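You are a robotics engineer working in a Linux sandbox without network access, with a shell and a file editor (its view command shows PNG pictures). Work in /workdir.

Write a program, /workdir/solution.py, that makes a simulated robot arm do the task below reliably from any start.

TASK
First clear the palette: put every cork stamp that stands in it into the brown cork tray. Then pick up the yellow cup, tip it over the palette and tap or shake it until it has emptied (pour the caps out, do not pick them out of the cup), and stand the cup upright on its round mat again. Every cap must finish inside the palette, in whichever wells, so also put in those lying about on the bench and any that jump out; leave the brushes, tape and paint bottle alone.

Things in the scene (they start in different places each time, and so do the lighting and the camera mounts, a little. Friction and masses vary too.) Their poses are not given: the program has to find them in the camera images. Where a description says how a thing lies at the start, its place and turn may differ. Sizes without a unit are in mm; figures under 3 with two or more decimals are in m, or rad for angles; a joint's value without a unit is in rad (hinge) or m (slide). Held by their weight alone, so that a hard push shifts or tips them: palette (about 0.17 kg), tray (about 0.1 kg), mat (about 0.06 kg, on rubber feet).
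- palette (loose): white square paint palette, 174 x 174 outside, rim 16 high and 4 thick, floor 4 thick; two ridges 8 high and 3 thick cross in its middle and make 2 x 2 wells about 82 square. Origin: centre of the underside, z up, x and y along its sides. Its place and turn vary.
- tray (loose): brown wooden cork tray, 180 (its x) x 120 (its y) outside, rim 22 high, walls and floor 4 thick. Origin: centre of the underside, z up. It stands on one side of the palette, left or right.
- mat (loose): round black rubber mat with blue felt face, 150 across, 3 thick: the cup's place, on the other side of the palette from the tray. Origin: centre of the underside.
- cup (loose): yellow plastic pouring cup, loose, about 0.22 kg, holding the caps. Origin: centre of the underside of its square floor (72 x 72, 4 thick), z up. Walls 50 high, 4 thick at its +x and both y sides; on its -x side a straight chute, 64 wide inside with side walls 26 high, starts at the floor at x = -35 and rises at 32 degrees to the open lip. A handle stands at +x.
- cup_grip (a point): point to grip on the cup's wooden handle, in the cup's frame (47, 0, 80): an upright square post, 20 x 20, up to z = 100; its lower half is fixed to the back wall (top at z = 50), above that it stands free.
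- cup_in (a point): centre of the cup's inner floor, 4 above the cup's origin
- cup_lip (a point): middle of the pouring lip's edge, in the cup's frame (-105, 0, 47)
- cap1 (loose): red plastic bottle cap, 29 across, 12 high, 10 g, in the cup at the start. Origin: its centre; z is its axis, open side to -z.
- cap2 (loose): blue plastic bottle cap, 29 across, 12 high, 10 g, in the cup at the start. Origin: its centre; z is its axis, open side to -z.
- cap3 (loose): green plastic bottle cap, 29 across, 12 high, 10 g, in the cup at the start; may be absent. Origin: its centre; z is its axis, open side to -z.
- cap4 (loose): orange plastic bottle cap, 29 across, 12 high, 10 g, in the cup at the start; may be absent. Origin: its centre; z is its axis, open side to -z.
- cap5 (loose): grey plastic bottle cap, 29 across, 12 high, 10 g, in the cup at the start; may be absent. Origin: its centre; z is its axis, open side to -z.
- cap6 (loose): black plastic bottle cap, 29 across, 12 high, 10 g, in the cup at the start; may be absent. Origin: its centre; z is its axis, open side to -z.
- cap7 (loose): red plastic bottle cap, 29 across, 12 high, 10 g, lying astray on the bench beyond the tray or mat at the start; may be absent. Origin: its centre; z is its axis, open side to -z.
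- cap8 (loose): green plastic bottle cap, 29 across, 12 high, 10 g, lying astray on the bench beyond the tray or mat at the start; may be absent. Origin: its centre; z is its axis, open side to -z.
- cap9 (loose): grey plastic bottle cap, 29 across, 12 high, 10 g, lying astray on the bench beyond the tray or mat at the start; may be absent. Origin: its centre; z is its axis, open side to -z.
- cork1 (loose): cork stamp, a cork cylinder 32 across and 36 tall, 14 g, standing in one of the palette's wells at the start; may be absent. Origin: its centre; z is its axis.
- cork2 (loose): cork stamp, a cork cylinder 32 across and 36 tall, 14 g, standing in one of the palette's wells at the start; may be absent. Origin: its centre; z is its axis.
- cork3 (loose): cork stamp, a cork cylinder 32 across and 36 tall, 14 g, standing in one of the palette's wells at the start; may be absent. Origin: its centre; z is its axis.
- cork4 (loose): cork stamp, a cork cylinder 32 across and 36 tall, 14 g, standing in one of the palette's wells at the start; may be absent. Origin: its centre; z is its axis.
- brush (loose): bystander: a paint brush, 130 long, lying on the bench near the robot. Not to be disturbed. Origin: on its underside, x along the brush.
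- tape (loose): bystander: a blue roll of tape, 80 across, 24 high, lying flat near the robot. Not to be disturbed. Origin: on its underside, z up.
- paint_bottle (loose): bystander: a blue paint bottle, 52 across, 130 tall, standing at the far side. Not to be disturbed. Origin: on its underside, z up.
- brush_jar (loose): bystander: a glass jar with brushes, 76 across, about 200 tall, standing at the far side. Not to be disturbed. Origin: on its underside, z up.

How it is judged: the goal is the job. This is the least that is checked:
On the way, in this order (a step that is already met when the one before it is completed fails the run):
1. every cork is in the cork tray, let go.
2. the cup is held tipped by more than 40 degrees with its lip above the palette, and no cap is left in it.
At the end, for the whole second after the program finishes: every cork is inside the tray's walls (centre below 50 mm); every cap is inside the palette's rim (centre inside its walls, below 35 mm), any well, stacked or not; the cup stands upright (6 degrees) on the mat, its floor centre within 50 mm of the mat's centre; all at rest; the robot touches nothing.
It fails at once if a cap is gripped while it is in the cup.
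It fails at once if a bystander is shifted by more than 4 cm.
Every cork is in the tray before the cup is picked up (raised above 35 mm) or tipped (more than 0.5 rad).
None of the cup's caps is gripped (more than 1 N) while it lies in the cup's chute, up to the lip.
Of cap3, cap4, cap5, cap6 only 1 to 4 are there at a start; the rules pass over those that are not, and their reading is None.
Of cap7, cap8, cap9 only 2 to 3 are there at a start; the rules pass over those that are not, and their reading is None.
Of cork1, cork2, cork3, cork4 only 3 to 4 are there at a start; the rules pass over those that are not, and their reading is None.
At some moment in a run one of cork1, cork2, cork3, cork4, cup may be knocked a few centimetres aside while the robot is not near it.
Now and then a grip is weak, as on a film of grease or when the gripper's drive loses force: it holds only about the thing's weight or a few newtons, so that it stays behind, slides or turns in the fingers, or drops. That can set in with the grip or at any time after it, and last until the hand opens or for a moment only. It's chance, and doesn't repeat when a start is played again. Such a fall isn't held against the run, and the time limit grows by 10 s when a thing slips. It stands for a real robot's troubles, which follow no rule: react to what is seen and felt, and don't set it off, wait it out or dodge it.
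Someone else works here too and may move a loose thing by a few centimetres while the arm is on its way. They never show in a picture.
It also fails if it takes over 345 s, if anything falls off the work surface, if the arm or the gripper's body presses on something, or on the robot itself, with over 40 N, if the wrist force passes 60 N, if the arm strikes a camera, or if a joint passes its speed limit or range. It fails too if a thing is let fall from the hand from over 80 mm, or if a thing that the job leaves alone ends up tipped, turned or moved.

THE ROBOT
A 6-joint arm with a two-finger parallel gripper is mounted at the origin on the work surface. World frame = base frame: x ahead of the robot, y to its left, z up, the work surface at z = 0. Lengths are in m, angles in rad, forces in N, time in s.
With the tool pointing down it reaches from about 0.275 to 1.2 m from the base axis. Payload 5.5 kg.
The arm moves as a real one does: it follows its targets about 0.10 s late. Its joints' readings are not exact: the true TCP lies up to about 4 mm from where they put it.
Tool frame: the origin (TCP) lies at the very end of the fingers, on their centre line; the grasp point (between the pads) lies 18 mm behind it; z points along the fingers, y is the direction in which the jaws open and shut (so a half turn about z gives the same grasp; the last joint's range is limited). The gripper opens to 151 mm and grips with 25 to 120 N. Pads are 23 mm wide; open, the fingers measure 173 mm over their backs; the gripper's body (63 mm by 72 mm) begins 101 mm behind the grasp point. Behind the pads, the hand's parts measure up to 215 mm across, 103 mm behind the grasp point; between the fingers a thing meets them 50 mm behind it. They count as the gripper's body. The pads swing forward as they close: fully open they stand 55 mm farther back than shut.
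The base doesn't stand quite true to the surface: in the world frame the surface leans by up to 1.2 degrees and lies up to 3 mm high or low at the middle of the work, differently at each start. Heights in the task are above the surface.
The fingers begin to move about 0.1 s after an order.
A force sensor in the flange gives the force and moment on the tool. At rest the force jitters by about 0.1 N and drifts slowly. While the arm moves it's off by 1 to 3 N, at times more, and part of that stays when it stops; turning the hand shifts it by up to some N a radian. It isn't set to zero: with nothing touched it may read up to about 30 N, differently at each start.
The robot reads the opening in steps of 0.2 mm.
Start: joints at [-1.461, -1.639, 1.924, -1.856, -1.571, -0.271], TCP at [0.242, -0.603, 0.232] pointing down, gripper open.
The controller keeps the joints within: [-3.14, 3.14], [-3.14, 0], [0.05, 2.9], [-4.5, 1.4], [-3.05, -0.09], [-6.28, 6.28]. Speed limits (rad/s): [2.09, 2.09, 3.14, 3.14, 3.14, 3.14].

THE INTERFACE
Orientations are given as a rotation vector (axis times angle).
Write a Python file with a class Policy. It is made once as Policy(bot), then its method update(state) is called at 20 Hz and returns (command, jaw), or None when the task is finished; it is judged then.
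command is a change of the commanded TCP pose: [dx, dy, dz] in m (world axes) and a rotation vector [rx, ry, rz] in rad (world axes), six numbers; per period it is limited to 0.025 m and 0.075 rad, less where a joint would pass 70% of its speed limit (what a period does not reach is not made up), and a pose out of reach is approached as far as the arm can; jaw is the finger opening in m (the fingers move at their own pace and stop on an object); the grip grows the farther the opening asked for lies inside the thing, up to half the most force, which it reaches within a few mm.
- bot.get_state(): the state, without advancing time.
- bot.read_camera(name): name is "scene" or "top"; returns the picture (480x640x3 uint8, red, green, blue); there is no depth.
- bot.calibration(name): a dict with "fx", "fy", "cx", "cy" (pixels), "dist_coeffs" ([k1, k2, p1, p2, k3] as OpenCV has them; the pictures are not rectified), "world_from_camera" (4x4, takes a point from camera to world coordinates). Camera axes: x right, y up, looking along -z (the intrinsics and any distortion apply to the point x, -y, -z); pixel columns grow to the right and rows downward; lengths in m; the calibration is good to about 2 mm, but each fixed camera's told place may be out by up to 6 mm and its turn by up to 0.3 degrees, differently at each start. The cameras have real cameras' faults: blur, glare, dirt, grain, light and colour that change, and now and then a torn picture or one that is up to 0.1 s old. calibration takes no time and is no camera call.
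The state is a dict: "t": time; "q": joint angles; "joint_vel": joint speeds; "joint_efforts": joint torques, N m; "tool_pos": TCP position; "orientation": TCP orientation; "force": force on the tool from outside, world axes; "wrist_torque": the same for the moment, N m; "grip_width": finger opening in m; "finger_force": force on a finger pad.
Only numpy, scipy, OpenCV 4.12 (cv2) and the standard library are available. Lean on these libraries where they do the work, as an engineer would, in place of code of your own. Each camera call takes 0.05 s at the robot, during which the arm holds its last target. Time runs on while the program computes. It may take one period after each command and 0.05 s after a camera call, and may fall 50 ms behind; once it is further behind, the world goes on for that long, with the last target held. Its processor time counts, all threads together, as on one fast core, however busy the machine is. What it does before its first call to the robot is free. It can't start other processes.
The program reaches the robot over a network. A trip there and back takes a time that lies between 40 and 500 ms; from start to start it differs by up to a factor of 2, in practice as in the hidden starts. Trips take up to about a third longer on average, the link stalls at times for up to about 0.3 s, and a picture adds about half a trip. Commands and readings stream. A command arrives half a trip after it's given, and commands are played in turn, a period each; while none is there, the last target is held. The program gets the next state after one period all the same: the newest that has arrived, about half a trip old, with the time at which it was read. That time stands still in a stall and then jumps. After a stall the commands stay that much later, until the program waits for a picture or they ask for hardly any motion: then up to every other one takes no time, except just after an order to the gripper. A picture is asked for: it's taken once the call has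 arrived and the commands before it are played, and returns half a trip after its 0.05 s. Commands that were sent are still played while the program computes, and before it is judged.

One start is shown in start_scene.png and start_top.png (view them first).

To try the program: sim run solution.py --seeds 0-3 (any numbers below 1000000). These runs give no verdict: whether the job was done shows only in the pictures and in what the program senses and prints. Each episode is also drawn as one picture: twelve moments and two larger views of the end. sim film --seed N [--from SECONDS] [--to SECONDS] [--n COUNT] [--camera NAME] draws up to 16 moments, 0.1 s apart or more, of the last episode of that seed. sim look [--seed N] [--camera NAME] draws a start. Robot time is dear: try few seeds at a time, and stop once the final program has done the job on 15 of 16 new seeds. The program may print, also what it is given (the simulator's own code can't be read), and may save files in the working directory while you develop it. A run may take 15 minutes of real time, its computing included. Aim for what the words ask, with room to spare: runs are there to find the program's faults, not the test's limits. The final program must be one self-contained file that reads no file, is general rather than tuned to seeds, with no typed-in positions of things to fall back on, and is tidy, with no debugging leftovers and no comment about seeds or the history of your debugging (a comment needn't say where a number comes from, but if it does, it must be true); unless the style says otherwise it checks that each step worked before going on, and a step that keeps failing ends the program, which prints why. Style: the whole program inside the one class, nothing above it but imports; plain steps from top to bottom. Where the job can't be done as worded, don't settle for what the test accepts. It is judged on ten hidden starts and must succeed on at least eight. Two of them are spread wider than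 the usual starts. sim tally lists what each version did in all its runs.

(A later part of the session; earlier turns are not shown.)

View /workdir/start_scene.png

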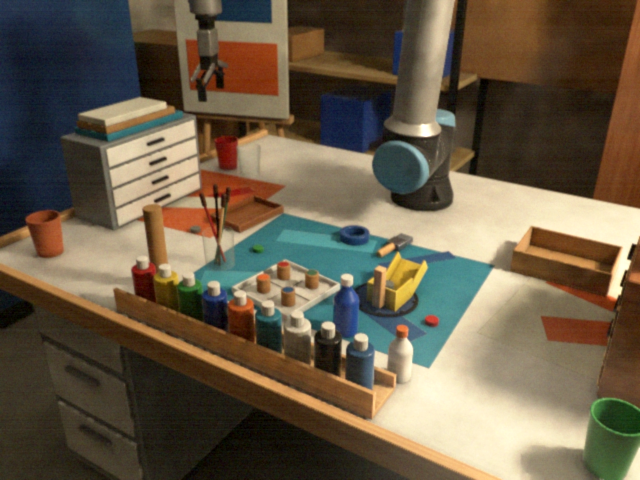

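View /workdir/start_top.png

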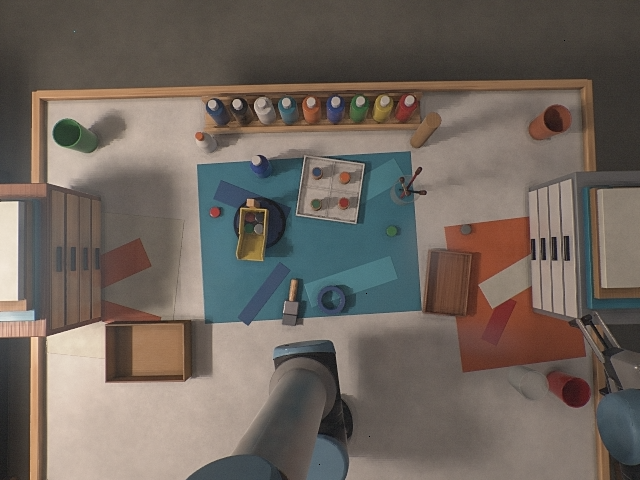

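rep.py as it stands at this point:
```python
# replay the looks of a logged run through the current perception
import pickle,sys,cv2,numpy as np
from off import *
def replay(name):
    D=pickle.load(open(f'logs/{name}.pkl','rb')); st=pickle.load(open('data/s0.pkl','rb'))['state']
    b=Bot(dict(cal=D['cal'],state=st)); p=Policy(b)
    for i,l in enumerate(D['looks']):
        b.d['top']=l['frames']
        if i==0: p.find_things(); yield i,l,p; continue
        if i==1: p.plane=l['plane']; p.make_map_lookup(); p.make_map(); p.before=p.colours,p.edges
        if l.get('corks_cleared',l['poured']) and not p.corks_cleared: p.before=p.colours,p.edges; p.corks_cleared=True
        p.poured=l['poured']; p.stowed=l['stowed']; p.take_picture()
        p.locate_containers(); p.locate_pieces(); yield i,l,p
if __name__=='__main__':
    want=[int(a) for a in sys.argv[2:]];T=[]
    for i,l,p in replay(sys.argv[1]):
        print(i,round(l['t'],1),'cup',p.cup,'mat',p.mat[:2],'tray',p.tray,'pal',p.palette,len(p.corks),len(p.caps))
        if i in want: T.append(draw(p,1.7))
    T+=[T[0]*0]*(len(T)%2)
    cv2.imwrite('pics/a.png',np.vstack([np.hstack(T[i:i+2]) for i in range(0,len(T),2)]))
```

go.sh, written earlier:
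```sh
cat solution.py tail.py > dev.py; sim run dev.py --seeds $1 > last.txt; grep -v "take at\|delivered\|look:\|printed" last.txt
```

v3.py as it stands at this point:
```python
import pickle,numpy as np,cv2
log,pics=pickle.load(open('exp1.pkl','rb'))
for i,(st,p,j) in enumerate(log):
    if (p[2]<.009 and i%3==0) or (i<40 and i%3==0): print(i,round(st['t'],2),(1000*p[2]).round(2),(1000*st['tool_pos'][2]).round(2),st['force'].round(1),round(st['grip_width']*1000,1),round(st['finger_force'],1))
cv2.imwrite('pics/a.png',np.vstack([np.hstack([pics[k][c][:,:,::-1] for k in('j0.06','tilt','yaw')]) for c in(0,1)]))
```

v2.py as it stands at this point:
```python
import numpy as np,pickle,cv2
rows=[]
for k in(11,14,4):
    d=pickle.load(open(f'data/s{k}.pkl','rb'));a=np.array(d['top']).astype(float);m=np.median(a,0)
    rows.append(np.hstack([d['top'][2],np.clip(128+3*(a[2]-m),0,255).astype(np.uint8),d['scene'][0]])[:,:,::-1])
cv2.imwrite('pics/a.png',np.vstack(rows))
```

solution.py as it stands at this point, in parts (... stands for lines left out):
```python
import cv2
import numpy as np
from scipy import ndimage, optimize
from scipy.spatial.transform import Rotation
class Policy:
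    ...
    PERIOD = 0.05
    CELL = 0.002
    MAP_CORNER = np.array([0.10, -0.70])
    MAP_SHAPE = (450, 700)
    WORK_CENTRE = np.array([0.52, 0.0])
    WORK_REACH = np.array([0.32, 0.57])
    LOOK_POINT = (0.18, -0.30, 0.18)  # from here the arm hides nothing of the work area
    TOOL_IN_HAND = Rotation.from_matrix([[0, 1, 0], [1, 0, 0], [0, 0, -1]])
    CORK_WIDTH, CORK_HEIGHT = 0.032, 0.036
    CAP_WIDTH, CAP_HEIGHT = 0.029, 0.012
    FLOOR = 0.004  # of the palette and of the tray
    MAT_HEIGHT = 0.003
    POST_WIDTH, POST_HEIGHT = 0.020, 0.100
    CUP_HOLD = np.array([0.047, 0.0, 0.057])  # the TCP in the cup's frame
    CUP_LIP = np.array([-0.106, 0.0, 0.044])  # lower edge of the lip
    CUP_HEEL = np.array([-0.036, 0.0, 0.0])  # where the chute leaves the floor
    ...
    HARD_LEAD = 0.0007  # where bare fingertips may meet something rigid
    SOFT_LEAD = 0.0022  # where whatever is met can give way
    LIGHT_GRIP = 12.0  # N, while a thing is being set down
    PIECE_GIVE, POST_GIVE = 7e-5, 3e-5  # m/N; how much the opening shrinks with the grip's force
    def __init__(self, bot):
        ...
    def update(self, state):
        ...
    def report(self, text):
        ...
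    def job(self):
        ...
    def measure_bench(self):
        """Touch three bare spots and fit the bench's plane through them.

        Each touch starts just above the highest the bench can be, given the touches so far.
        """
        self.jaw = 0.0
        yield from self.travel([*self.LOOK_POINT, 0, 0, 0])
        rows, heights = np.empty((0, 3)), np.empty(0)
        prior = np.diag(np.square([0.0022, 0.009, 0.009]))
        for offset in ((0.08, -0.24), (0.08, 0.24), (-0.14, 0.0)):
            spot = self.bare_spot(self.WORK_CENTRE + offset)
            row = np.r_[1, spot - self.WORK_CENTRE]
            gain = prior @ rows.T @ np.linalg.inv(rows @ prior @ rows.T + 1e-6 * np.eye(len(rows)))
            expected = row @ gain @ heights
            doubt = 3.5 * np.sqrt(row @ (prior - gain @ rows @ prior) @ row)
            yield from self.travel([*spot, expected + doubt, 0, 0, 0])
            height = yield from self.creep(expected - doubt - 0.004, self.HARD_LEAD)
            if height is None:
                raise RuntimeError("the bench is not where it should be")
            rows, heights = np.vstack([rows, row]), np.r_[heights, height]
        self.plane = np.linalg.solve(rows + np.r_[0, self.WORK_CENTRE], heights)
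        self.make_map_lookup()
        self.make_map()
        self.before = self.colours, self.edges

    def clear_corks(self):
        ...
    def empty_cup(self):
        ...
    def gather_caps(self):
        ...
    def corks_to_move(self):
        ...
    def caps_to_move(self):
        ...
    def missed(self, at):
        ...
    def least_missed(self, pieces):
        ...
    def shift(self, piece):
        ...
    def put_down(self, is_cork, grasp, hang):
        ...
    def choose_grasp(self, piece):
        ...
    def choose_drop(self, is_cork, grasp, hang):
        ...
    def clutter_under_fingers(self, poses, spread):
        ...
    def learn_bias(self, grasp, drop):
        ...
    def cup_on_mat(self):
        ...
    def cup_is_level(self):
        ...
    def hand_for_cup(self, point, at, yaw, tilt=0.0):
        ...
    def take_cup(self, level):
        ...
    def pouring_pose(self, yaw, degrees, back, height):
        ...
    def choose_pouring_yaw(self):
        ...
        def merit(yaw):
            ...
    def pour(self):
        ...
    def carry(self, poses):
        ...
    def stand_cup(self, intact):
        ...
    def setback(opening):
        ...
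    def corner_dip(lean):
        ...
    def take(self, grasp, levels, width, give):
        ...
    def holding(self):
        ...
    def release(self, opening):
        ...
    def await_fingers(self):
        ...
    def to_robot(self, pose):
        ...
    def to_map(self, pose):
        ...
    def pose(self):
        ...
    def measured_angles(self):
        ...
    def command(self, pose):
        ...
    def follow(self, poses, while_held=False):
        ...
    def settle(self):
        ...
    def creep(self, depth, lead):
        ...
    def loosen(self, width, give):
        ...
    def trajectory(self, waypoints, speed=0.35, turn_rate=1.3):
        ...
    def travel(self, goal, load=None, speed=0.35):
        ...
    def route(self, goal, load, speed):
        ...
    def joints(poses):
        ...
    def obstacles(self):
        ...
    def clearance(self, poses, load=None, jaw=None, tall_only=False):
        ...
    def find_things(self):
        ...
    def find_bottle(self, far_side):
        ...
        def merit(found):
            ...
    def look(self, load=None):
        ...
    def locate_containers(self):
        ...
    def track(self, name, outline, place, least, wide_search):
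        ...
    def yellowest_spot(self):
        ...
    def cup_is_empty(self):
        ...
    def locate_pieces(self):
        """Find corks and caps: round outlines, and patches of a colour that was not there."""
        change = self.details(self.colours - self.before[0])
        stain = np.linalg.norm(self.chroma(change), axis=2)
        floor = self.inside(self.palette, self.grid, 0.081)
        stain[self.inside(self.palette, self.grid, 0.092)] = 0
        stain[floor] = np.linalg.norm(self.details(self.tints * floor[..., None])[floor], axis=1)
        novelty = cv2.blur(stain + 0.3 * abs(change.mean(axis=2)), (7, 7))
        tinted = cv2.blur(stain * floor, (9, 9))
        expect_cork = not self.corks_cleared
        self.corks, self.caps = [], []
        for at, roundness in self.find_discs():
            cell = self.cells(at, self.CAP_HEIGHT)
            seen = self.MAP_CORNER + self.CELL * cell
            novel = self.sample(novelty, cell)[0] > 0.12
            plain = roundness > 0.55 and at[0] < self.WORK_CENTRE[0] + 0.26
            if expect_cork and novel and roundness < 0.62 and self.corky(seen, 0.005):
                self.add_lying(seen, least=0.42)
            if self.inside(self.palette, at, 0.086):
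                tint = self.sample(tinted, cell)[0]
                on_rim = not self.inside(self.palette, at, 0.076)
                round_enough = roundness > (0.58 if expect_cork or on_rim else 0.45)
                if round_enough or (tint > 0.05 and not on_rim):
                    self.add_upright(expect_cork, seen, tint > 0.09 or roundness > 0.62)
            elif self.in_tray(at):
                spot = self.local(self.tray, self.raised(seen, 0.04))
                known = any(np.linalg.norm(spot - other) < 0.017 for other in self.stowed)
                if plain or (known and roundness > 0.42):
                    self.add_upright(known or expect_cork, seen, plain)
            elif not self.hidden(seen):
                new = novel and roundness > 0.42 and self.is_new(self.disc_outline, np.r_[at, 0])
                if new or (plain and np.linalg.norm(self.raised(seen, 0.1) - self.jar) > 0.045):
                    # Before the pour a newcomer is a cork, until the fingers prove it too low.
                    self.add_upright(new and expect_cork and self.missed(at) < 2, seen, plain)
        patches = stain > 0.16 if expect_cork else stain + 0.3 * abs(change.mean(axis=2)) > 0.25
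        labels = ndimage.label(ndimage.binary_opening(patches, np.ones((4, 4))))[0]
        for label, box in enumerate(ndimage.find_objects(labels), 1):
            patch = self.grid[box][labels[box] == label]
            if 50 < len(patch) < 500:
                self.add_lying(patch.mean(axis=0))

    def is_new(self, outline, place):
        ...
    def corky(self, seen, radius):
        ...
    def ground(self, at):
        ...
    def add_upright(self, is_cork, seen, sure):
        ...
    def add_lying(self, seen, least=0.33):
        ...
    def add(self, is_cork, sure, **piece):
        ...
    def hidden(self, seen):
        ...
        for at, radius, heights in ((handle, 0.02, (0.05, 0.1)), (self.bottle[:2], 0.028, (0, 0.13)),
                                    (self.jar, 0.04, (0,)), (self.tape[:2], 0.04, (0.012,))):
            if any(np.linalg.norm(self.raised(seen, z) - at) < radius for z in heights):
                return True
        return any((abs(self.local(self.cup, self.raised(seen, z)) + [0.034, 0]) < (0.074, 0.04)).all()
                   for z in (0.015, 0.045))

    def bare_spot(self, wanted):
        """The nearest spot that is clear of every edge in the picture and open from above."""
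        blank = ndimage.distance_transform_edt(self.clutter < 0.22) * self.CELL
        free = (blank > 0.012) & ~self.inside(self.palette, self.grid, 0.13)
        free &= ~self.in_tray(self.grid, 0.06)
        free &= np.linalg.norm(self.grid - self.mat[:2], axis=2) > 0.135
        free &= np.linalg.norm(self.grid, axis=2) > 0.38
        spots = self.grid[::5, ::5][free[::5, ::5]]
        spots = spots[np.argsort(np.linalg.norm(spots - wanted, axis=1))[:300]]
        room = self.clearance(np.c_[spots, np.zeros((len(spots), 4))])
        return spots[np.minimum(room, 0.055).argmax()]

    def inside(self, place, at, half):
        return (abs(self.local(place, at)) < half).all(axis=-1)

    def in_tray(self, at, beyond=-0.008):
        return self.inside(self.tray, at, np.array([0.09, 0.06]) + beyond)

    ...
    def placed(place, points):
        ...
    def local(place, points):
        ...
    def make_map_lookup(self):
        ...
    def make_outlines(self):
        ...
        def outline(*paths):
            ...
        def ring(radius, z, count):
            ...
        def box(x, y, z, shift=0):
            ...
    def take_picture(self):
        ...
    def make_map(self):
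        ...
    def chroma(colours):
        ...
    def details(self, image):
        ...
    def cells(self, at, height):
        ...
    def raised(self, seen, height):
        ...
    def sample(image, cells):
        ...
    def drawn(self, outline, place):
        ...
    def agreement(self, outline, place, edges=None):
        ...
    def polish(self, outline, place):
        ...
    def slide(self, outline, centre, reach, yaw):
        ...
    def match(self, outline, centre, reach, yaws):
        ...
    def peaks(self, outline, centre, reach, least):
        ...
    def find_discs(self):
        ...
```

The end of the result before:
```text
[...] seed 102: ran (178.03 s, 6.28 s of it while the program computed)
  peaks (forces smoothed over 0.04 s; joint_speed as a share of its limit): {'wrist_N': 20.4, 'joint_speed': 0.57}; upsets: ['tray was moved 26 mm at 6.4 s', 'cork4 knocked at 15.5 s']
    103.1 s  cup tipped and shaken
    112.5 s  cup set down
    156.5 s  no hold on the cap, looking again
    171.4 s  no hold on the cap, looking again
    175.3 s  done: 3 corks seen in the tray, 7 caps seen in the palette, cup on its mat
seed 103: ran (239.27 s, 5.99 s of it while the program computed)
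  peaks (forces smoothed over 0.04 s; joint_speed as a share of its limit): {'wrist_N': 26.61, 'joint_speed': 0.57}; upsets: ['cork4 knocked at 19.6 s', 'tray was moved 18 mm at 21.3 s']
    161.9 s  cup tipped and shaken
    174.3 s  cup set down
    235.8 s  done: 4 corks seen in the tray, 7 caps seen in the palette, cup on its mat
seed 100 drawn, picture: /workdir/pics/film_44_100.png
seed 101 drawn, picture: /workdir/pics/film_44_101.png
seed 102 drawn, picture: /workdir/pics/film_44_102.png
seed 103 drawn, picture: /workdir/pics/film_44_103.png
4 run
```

```bash
cd /workdir; cat > ends.py <<'E'
import cv2,sys,glob,os,numpy as np
T=[]
for s in sys.argv[1:]:
    f=max(glob.glob(f'pics/film_*_{s}.png'),key=os.path.getmtime);im=cv2.imread(f)[675:]
    a=cv2.resize(im[90:350,100:510],None,fx=2.3,fy=2.3,interpolation=cv2.INTER_CUBIC);cv2.putText(a,s,(5,25),0,1,(0,0,255),2);T.append(a)
T+=[T[0]*0]*(len(T)%2);cv2.imwrite('pics/a.png',np.vstack([np.hstack(T[i:i+2]) for i in range(0,len(T),2)]))
E
python3 ends.py 100 101 102 103; sim film --seed 102 --from 100 --to 172 --n 9 --camera top
```

View /workdir/pics/a.png

```text
picture: /workdir/pics/part_3_102.png
```

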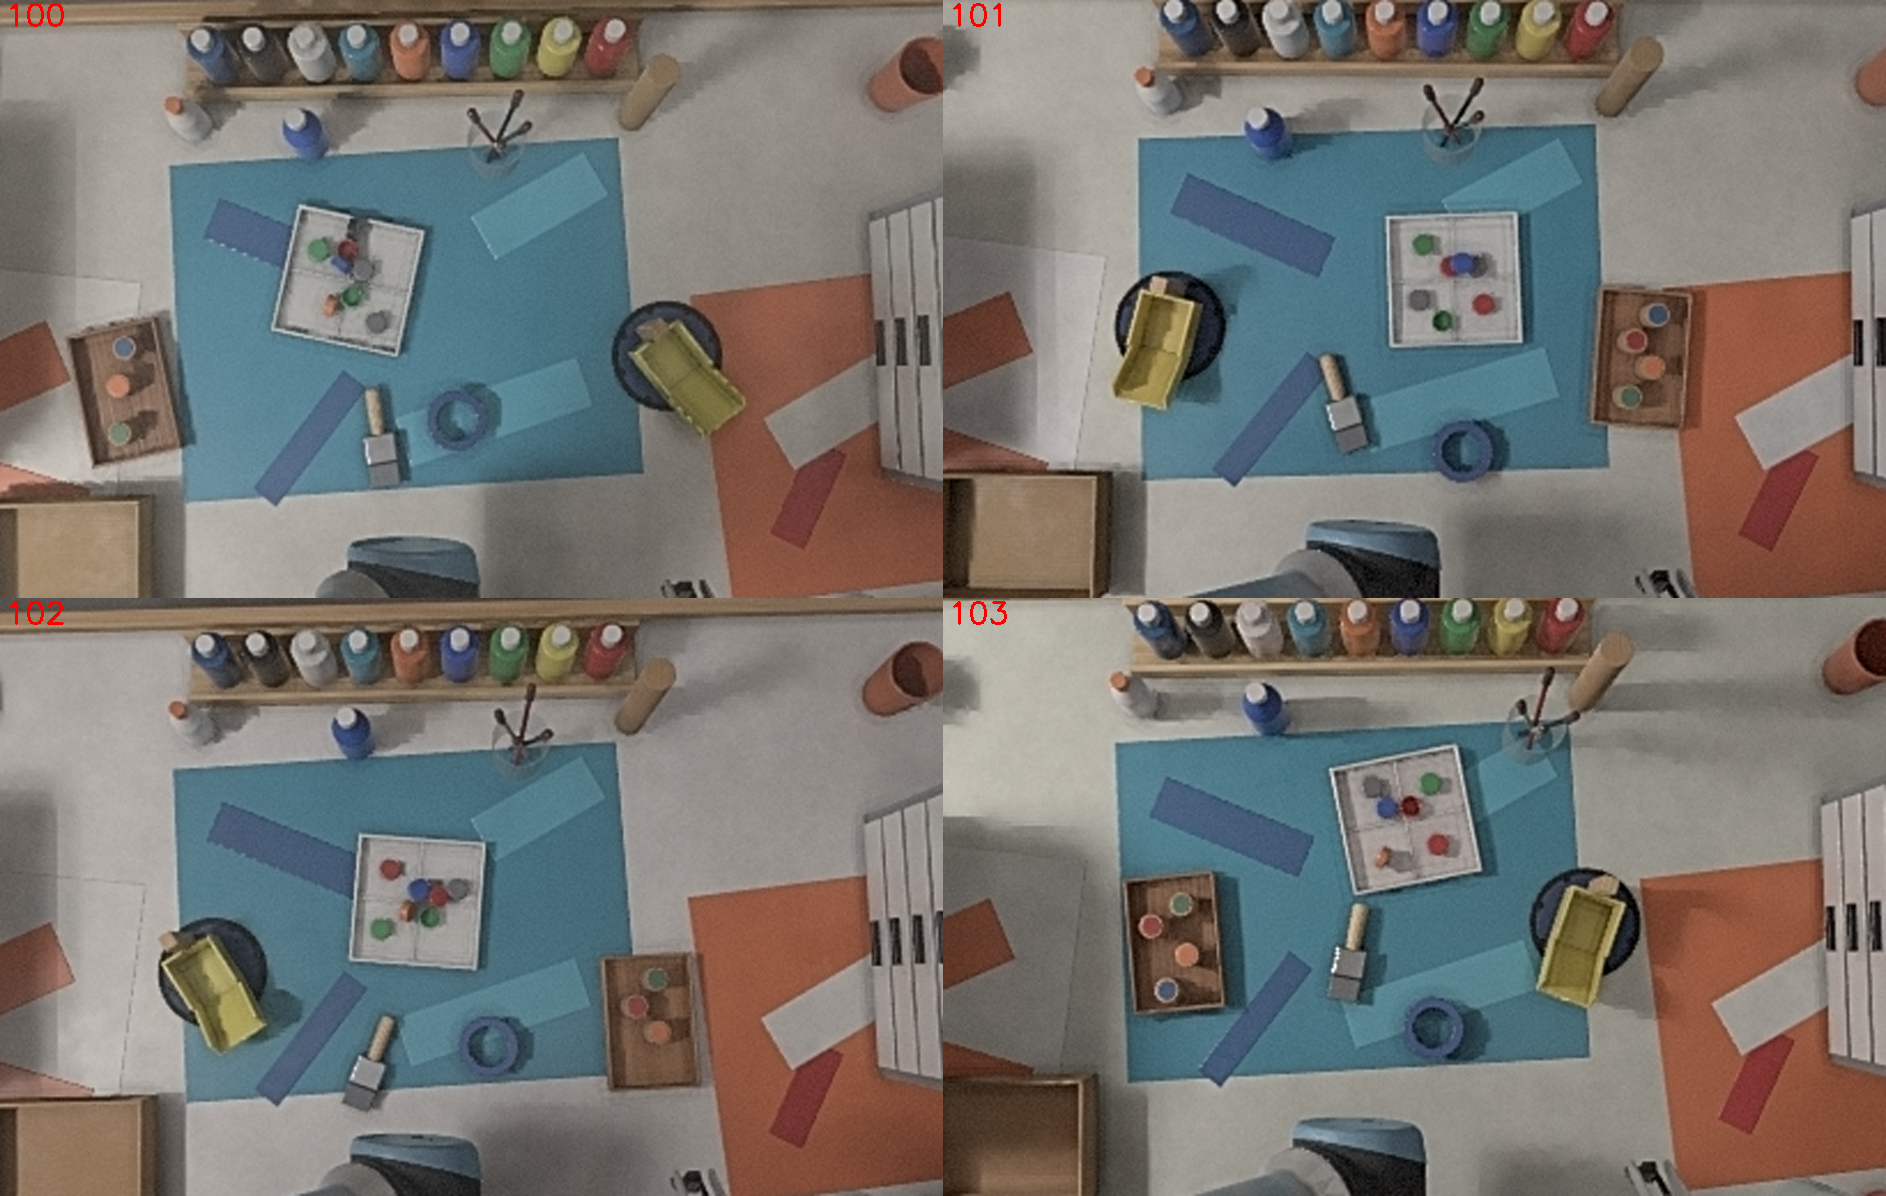

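```bash
cd /workdir; sim film --seed 102 --from 143 --to 171 --n 6 --camera scene; sh go.sh 102; grep "take at\|look" last.txt | tail -8
```

```text
picture: /workdir/pics/part_4_102.png
seed 102: ran (151.02 s, 5.37 s of it while the program computed)
  peaks (forces smoothed over 0.04 s; joint_speed as a share of its limit): {'wrist_N': 23.07, 'joint_speed': 0.57}; upsets: ['tray was moved 26 mm at 6.3 s', 'cork4 knocked at 15.5 s']
    /workdir/logs/444917.pkl
    103.5 s  cup tipped and shaken
    113.1 s  cup set down ff 17
    148.3 s  done: 3 corks seen in the tray, 6 caps seen in the palette, cup on its mat
    plane [-0.0013  0.0042  0.0118] bias [0.0053 0.0016]
seed 102 drawn, picture: /workdir/pics/film_45_102.png
1 run
     79.1 s  look: corks 0/3 caps 2/2 cupfill 1.00 bias [5.3 1.6]
     92.2 s    take at [ 0.51   0.323  0.06   0.559 -0.     0.   ] -> w 18.2 ff 60
    117.2 s  look: corks 0/3 caps 2/6 cupfill 0.00 bias [5.3 1.6]
    125.1 s    take at [0.536 0.191 0.002 0.    0.    0.   ] -> w 23.8 ff 61
    131.8 s  look: corks 0/3 caps 1/6 cupfill 0.00 bias [5.3 1.6]
    139.1 s    take at [ 0.639 -0.244  0.002  0.     0.     0.   ] -> w 23.8 ff 61
    146.2 s  look: corks 0/3 caps 0/6 cupfill 0.00 bias [5.3 1.6]
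    148.3 s  look: corks 0/3 caps 0/6 cupfill 0.00 bias [5.3 1.6]
```

View /workdir/pics/part_4_102.png

```bash
cd /workdir; python3 - <<'E'
from rep import *
import glob
for n in('444917','443033','446376','476496','463020'):
  o=[]
  for i,l,p in replay(n):
    if i>1: o.append([round(r,2) for a,r in p.find_discs() if p.in_tray(a) and min([np.linalg.norm(p.local(p.tray,p.raised(a,.03))-s) for s in p.stowed]+[1])>.017][:1])
  print(n,o)
E
```

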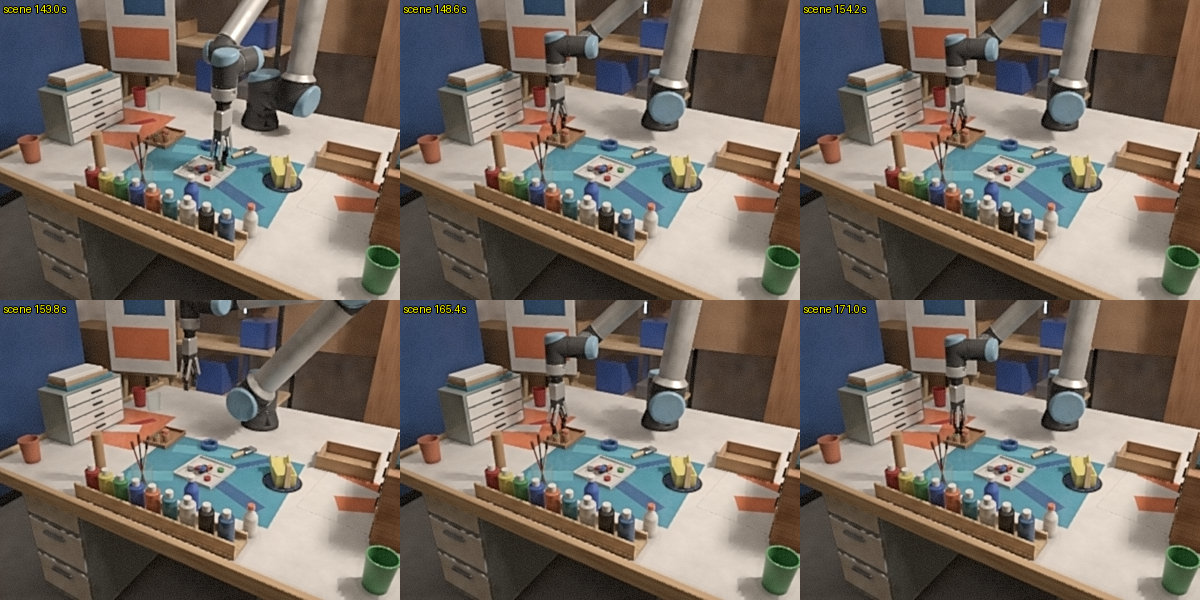

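```text
444917 [[0.54], [0.52], [0.52], [0.52], [0.51], [0.52], [0.52], [0.52]]
443033 [[0.42], [0.32], [0.5], [0.31], [0.42], [0.39], [0.34]]
446376 [[0.5], [0.51], [0.51], [0.86], [0.86], [0.86], [0.86], [0.86], [0.85]]
476496 [[0.29], [0.36], [0.29], [0.29], [0.29], [0.28], [0.28], [0.29], [0.29], [0.27]]
463020 [[0.36], [0.27], [0.34], [0.41], [0.39], [0.38], [0.36], [0.39], [0.38], [0.35], [0.43]]
```

```bash
cd /workdir; python3 - <<'E'
s=open('solution.py').read()
def R(a,b,n=1):
    global s
    assert s.count(a)==n,a
    s=s.replace(a,b)
R("""                if plain or (known and roundness > 0.42):
                    self.add_upright(known or expect_cork, seen, plain)
""","""                new = novel and roundness > 0.6 and self.is_new(self.disc_outline, np.r_[at, 0])
                if new or (known and roundness > 0.42):
                    self.add_upright(known or expect_cork, seen, known)
""")
R("""for offset in ((0.08, -0.24), (0.08, 0.24), (-0.14, 0.0)):
            spot = self.bare_spot(self.WORK_CENTRE + offset)""","""for direction in ((0.4, -1), (0.4, 1), (-1, 0)):
            spot = self.bare_spot(direction)""")
i=s.index("    def bare_spot");j=s.index("    def inside")
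s=s[:i]+'''    def bare_spot(self, direction):
        """A spot far out in this direction that is clear of everything, with room to spare."""
        blank = ndimage.distance_transform_edt(self.clutter < 0.22) * self.CELL
        free = (blank > 0.012) & (abs(self.grid - self.WORK_CENTRE) < (0.165, 0.3)).all(axis=2)
        free &= ~self.inside(self.palette, self.grid, 0.13) & ~self.in_tray(self.grid, 0.06)
        free &= np.linalg.norm(self.grid - self.mat[:2], axis=2) > 0.135
        spots = self.grid[::7, ::7][free[::7, ::7]]
        if not len(spots):
            raise RuntimeError("no bare spot on the bench")
        room = self.clearance(np.c_[spots, np.zeros((len(spots), 4))])
        return spots[(spots @ direction + 5 * np.minimum(room, 0.05)).argmax()]

'''+s[j:]
open('solution.py','w').write(s)
E
python3 - <<'E'
from rep import *
T=[]
for k in range(16):
    p=Policy(Bot(pickle.load(open(f'data/s{k}.pkl','rb'))));p.find_things();p.jaw=0;t=time.process_time()
    sp=np.array([p.bare_spot(o) for o in((0.4, -1), (0.4, 1), (-1, 0))]); A=np.c_[np.ones(3),sp]
    print(k,'amp',max(abs(np.linalg.solve(A.T,np.r_[1,c['at']])).sum() for c in p.caps).round(1),p.clearance(np.c_[sp,np.zeros((3,4))]).min().round(3),round(time.process_time()-t,1),end='; ');T.append(draw(p,.85,sp))
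cv2.imwrite('pics/a.png',np.vstack([np.hstack(T[i:i+4]) for i in(0,4,8,12)]))
for n in('444917','443033','446376','476496','463020'):
    print(n,' '.join('%d/%d,%d'%(len(p.corks_to_move()),len(p.corks),len(p.caps_to_move())) for i,l,p in replay(n)))
E
```

View /workdir/pics/a.png

```text
0 amp 1.6 0.051 0.1; 1 amp 1.8 0.047 0.1; 2 amp 1.2 0.051 0.1; 3 amp 1.7 0.052 0.1; 4 amp 1.5 0.044 0.1; 5 amp 4.7 0.052 0.1; 6 amp 37.4 0.05 0.1; 7 amp 1.8 0.053 0.1; 8 amp 3.4 0.052 0.1; 9 amp 8.4 0.04 0.1; 
Traceback (most recent call last):
  File "<stdin>", line 6, in <module>
  File "<stdin>", line 6, in <genexpr>
numpy.linalg.LinAlgError: Singular matrix
```

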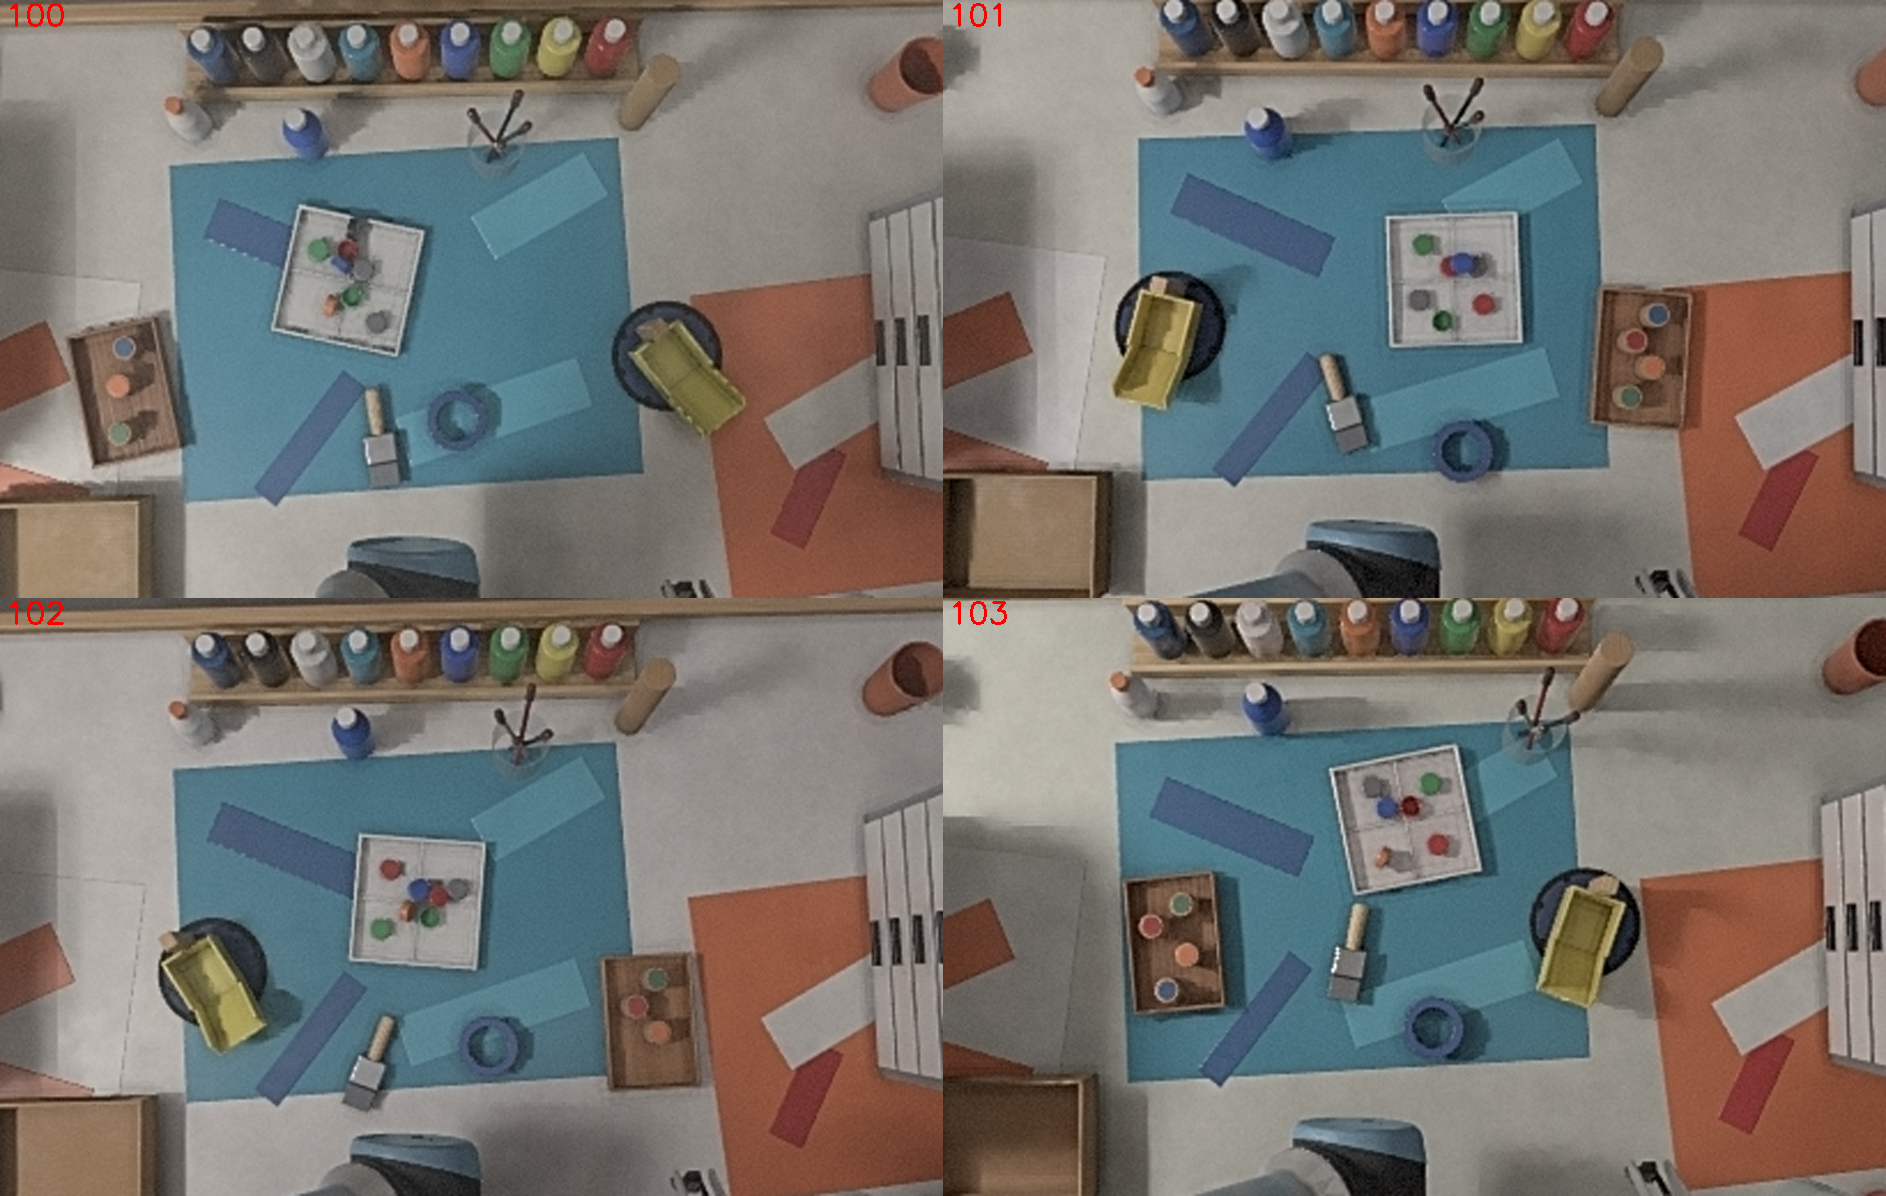

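```bash
cd /workdir; python3 - <<'E'
s=open('solution.py').read()
def R(a,b,n=1):
    global s
    assert s.count(a)==n,a
    s=s.replace(a,b)
R("""for direction in ((0.4, -1), (0.4, 1), (-1, 0)):
            spot = self.bare_spot(direction)""","for spot in self.bare_spots():")
i=s.index("    def bare_spot");j=s.index("    def inside")
s=s[:i]+'''    def bare_spots(self):
        """The corners of the largest triangle of spots that are clear of everything."""
        blank = ndimage.distance_transform_edt(self.clutter < 0.22) * self.CELL
        free = (blank > 0.012) & (abs(self.grid - self.WORK_CENTRE) < (0.17, 0.33)).all(axis=2)
        free &= ~self.inside(self.palette, self.grid, 0.13) & ~self.in_tray(self.grid, 0.055)
        free &= np.linalg.norm(self.grid - self.mat[:2], axis=2) > 0.135
        spots = self.grid[::6, ::6][free[::6, ::6]]
        spots = spots[self.clearance(np.c_[spots, np.zeros((len(spots), 4))]) > 0.028]
        if len(spots) < 3:
            raise RuntimeError("no bare spots on the bench")
        hull = cv2.convexHull(np.float32(spots))[:, 0]
        corners = max(itertools.combinations(hull, 3), key=lambda abc: cv2.contourArea(np.array(abc)))
        return sorted(np.float64(corners), key=lambda spot: spot[1])

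'''+s[j:]
s="import itertools\n\n"+s
open('solution.py','w').write(s)
E
python3 - <<'E'
from rep import *
T=[]
for k in range(16):
    p=Policy(Bot(pickle.load(open(f'data/s{k}.pkl','rb'))));p.find_things();p.jaw=0;t=time.process_time()
    sp=np.array(p.bare_spots()); A=np.c_[np.ones(3),sp]
    print(k,'amp',max(abs(np.linalg.solve(A.T,np.r_[1,c]).round(9)).sum() for c in [c['at'] for c in p.caps]+[p.tray[:2],p.mat[:2]]).round(1),end='; ');T.append(draw(p,.85,sp))
cv2.imwrite('pics/a.png',np.vstack([np.hstack(T[i:i+4]) for i in(0,4,8,12)]))
for n in('444917','443033','446376','476496','463020'):
    print(n,' '.join('%d/%d,%d'%(len(p.corks_to_move()),len(p.corks),len(p.caps_to_move())) for i,l,p in replay(n)))
E
```

View /workdir/pics/a.png

```text
0 amp 2.2; 1 amp 2.1; 2 amp 3.1; 3 amp 2.1; 4 amp 2.0; 5 amp 2.0; 6 amp 2.3; 7 amp 2.2; 8 amp 2.1; 9 amp 2.3; 10 amp 1.6; 11 amp 2.0; 12 amp 2.1; 13 amp 1.6; 14 amp 2.1; 15 amp 2.1; 444917 3/3,2 3/3,2 2/3,2 1/3,2 0/3,2 0/3,2 0/3,2 0/3,1 0/3,0 0/3,0
443033 3/3,2 3/3,2 2/3,2 1/3,2 0/3,2 0/3,2 0/3,1 0/3,1 0/3,0
446376 4/4,3 4/4,3 3/4,3 2/4,3 2/4,3 1/4,3 0/3,3 0/3,3 0/3,3 0/3,3 0/3,3
476496 3/3,3 3/3,3 2/3,3 1/3,3 0/3,3 0/3,3 0/3,3 0/3,3 0/3,2 0/3,1 0/3,0 0/3,0
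463020 4/4,3 4/4,3 3/4,3 2/4,3 1/4,3 0/4,3 0/4,3 0/4,3 0/4,3 0/4,2 0/4,1 0/4,0 0/4,0
```

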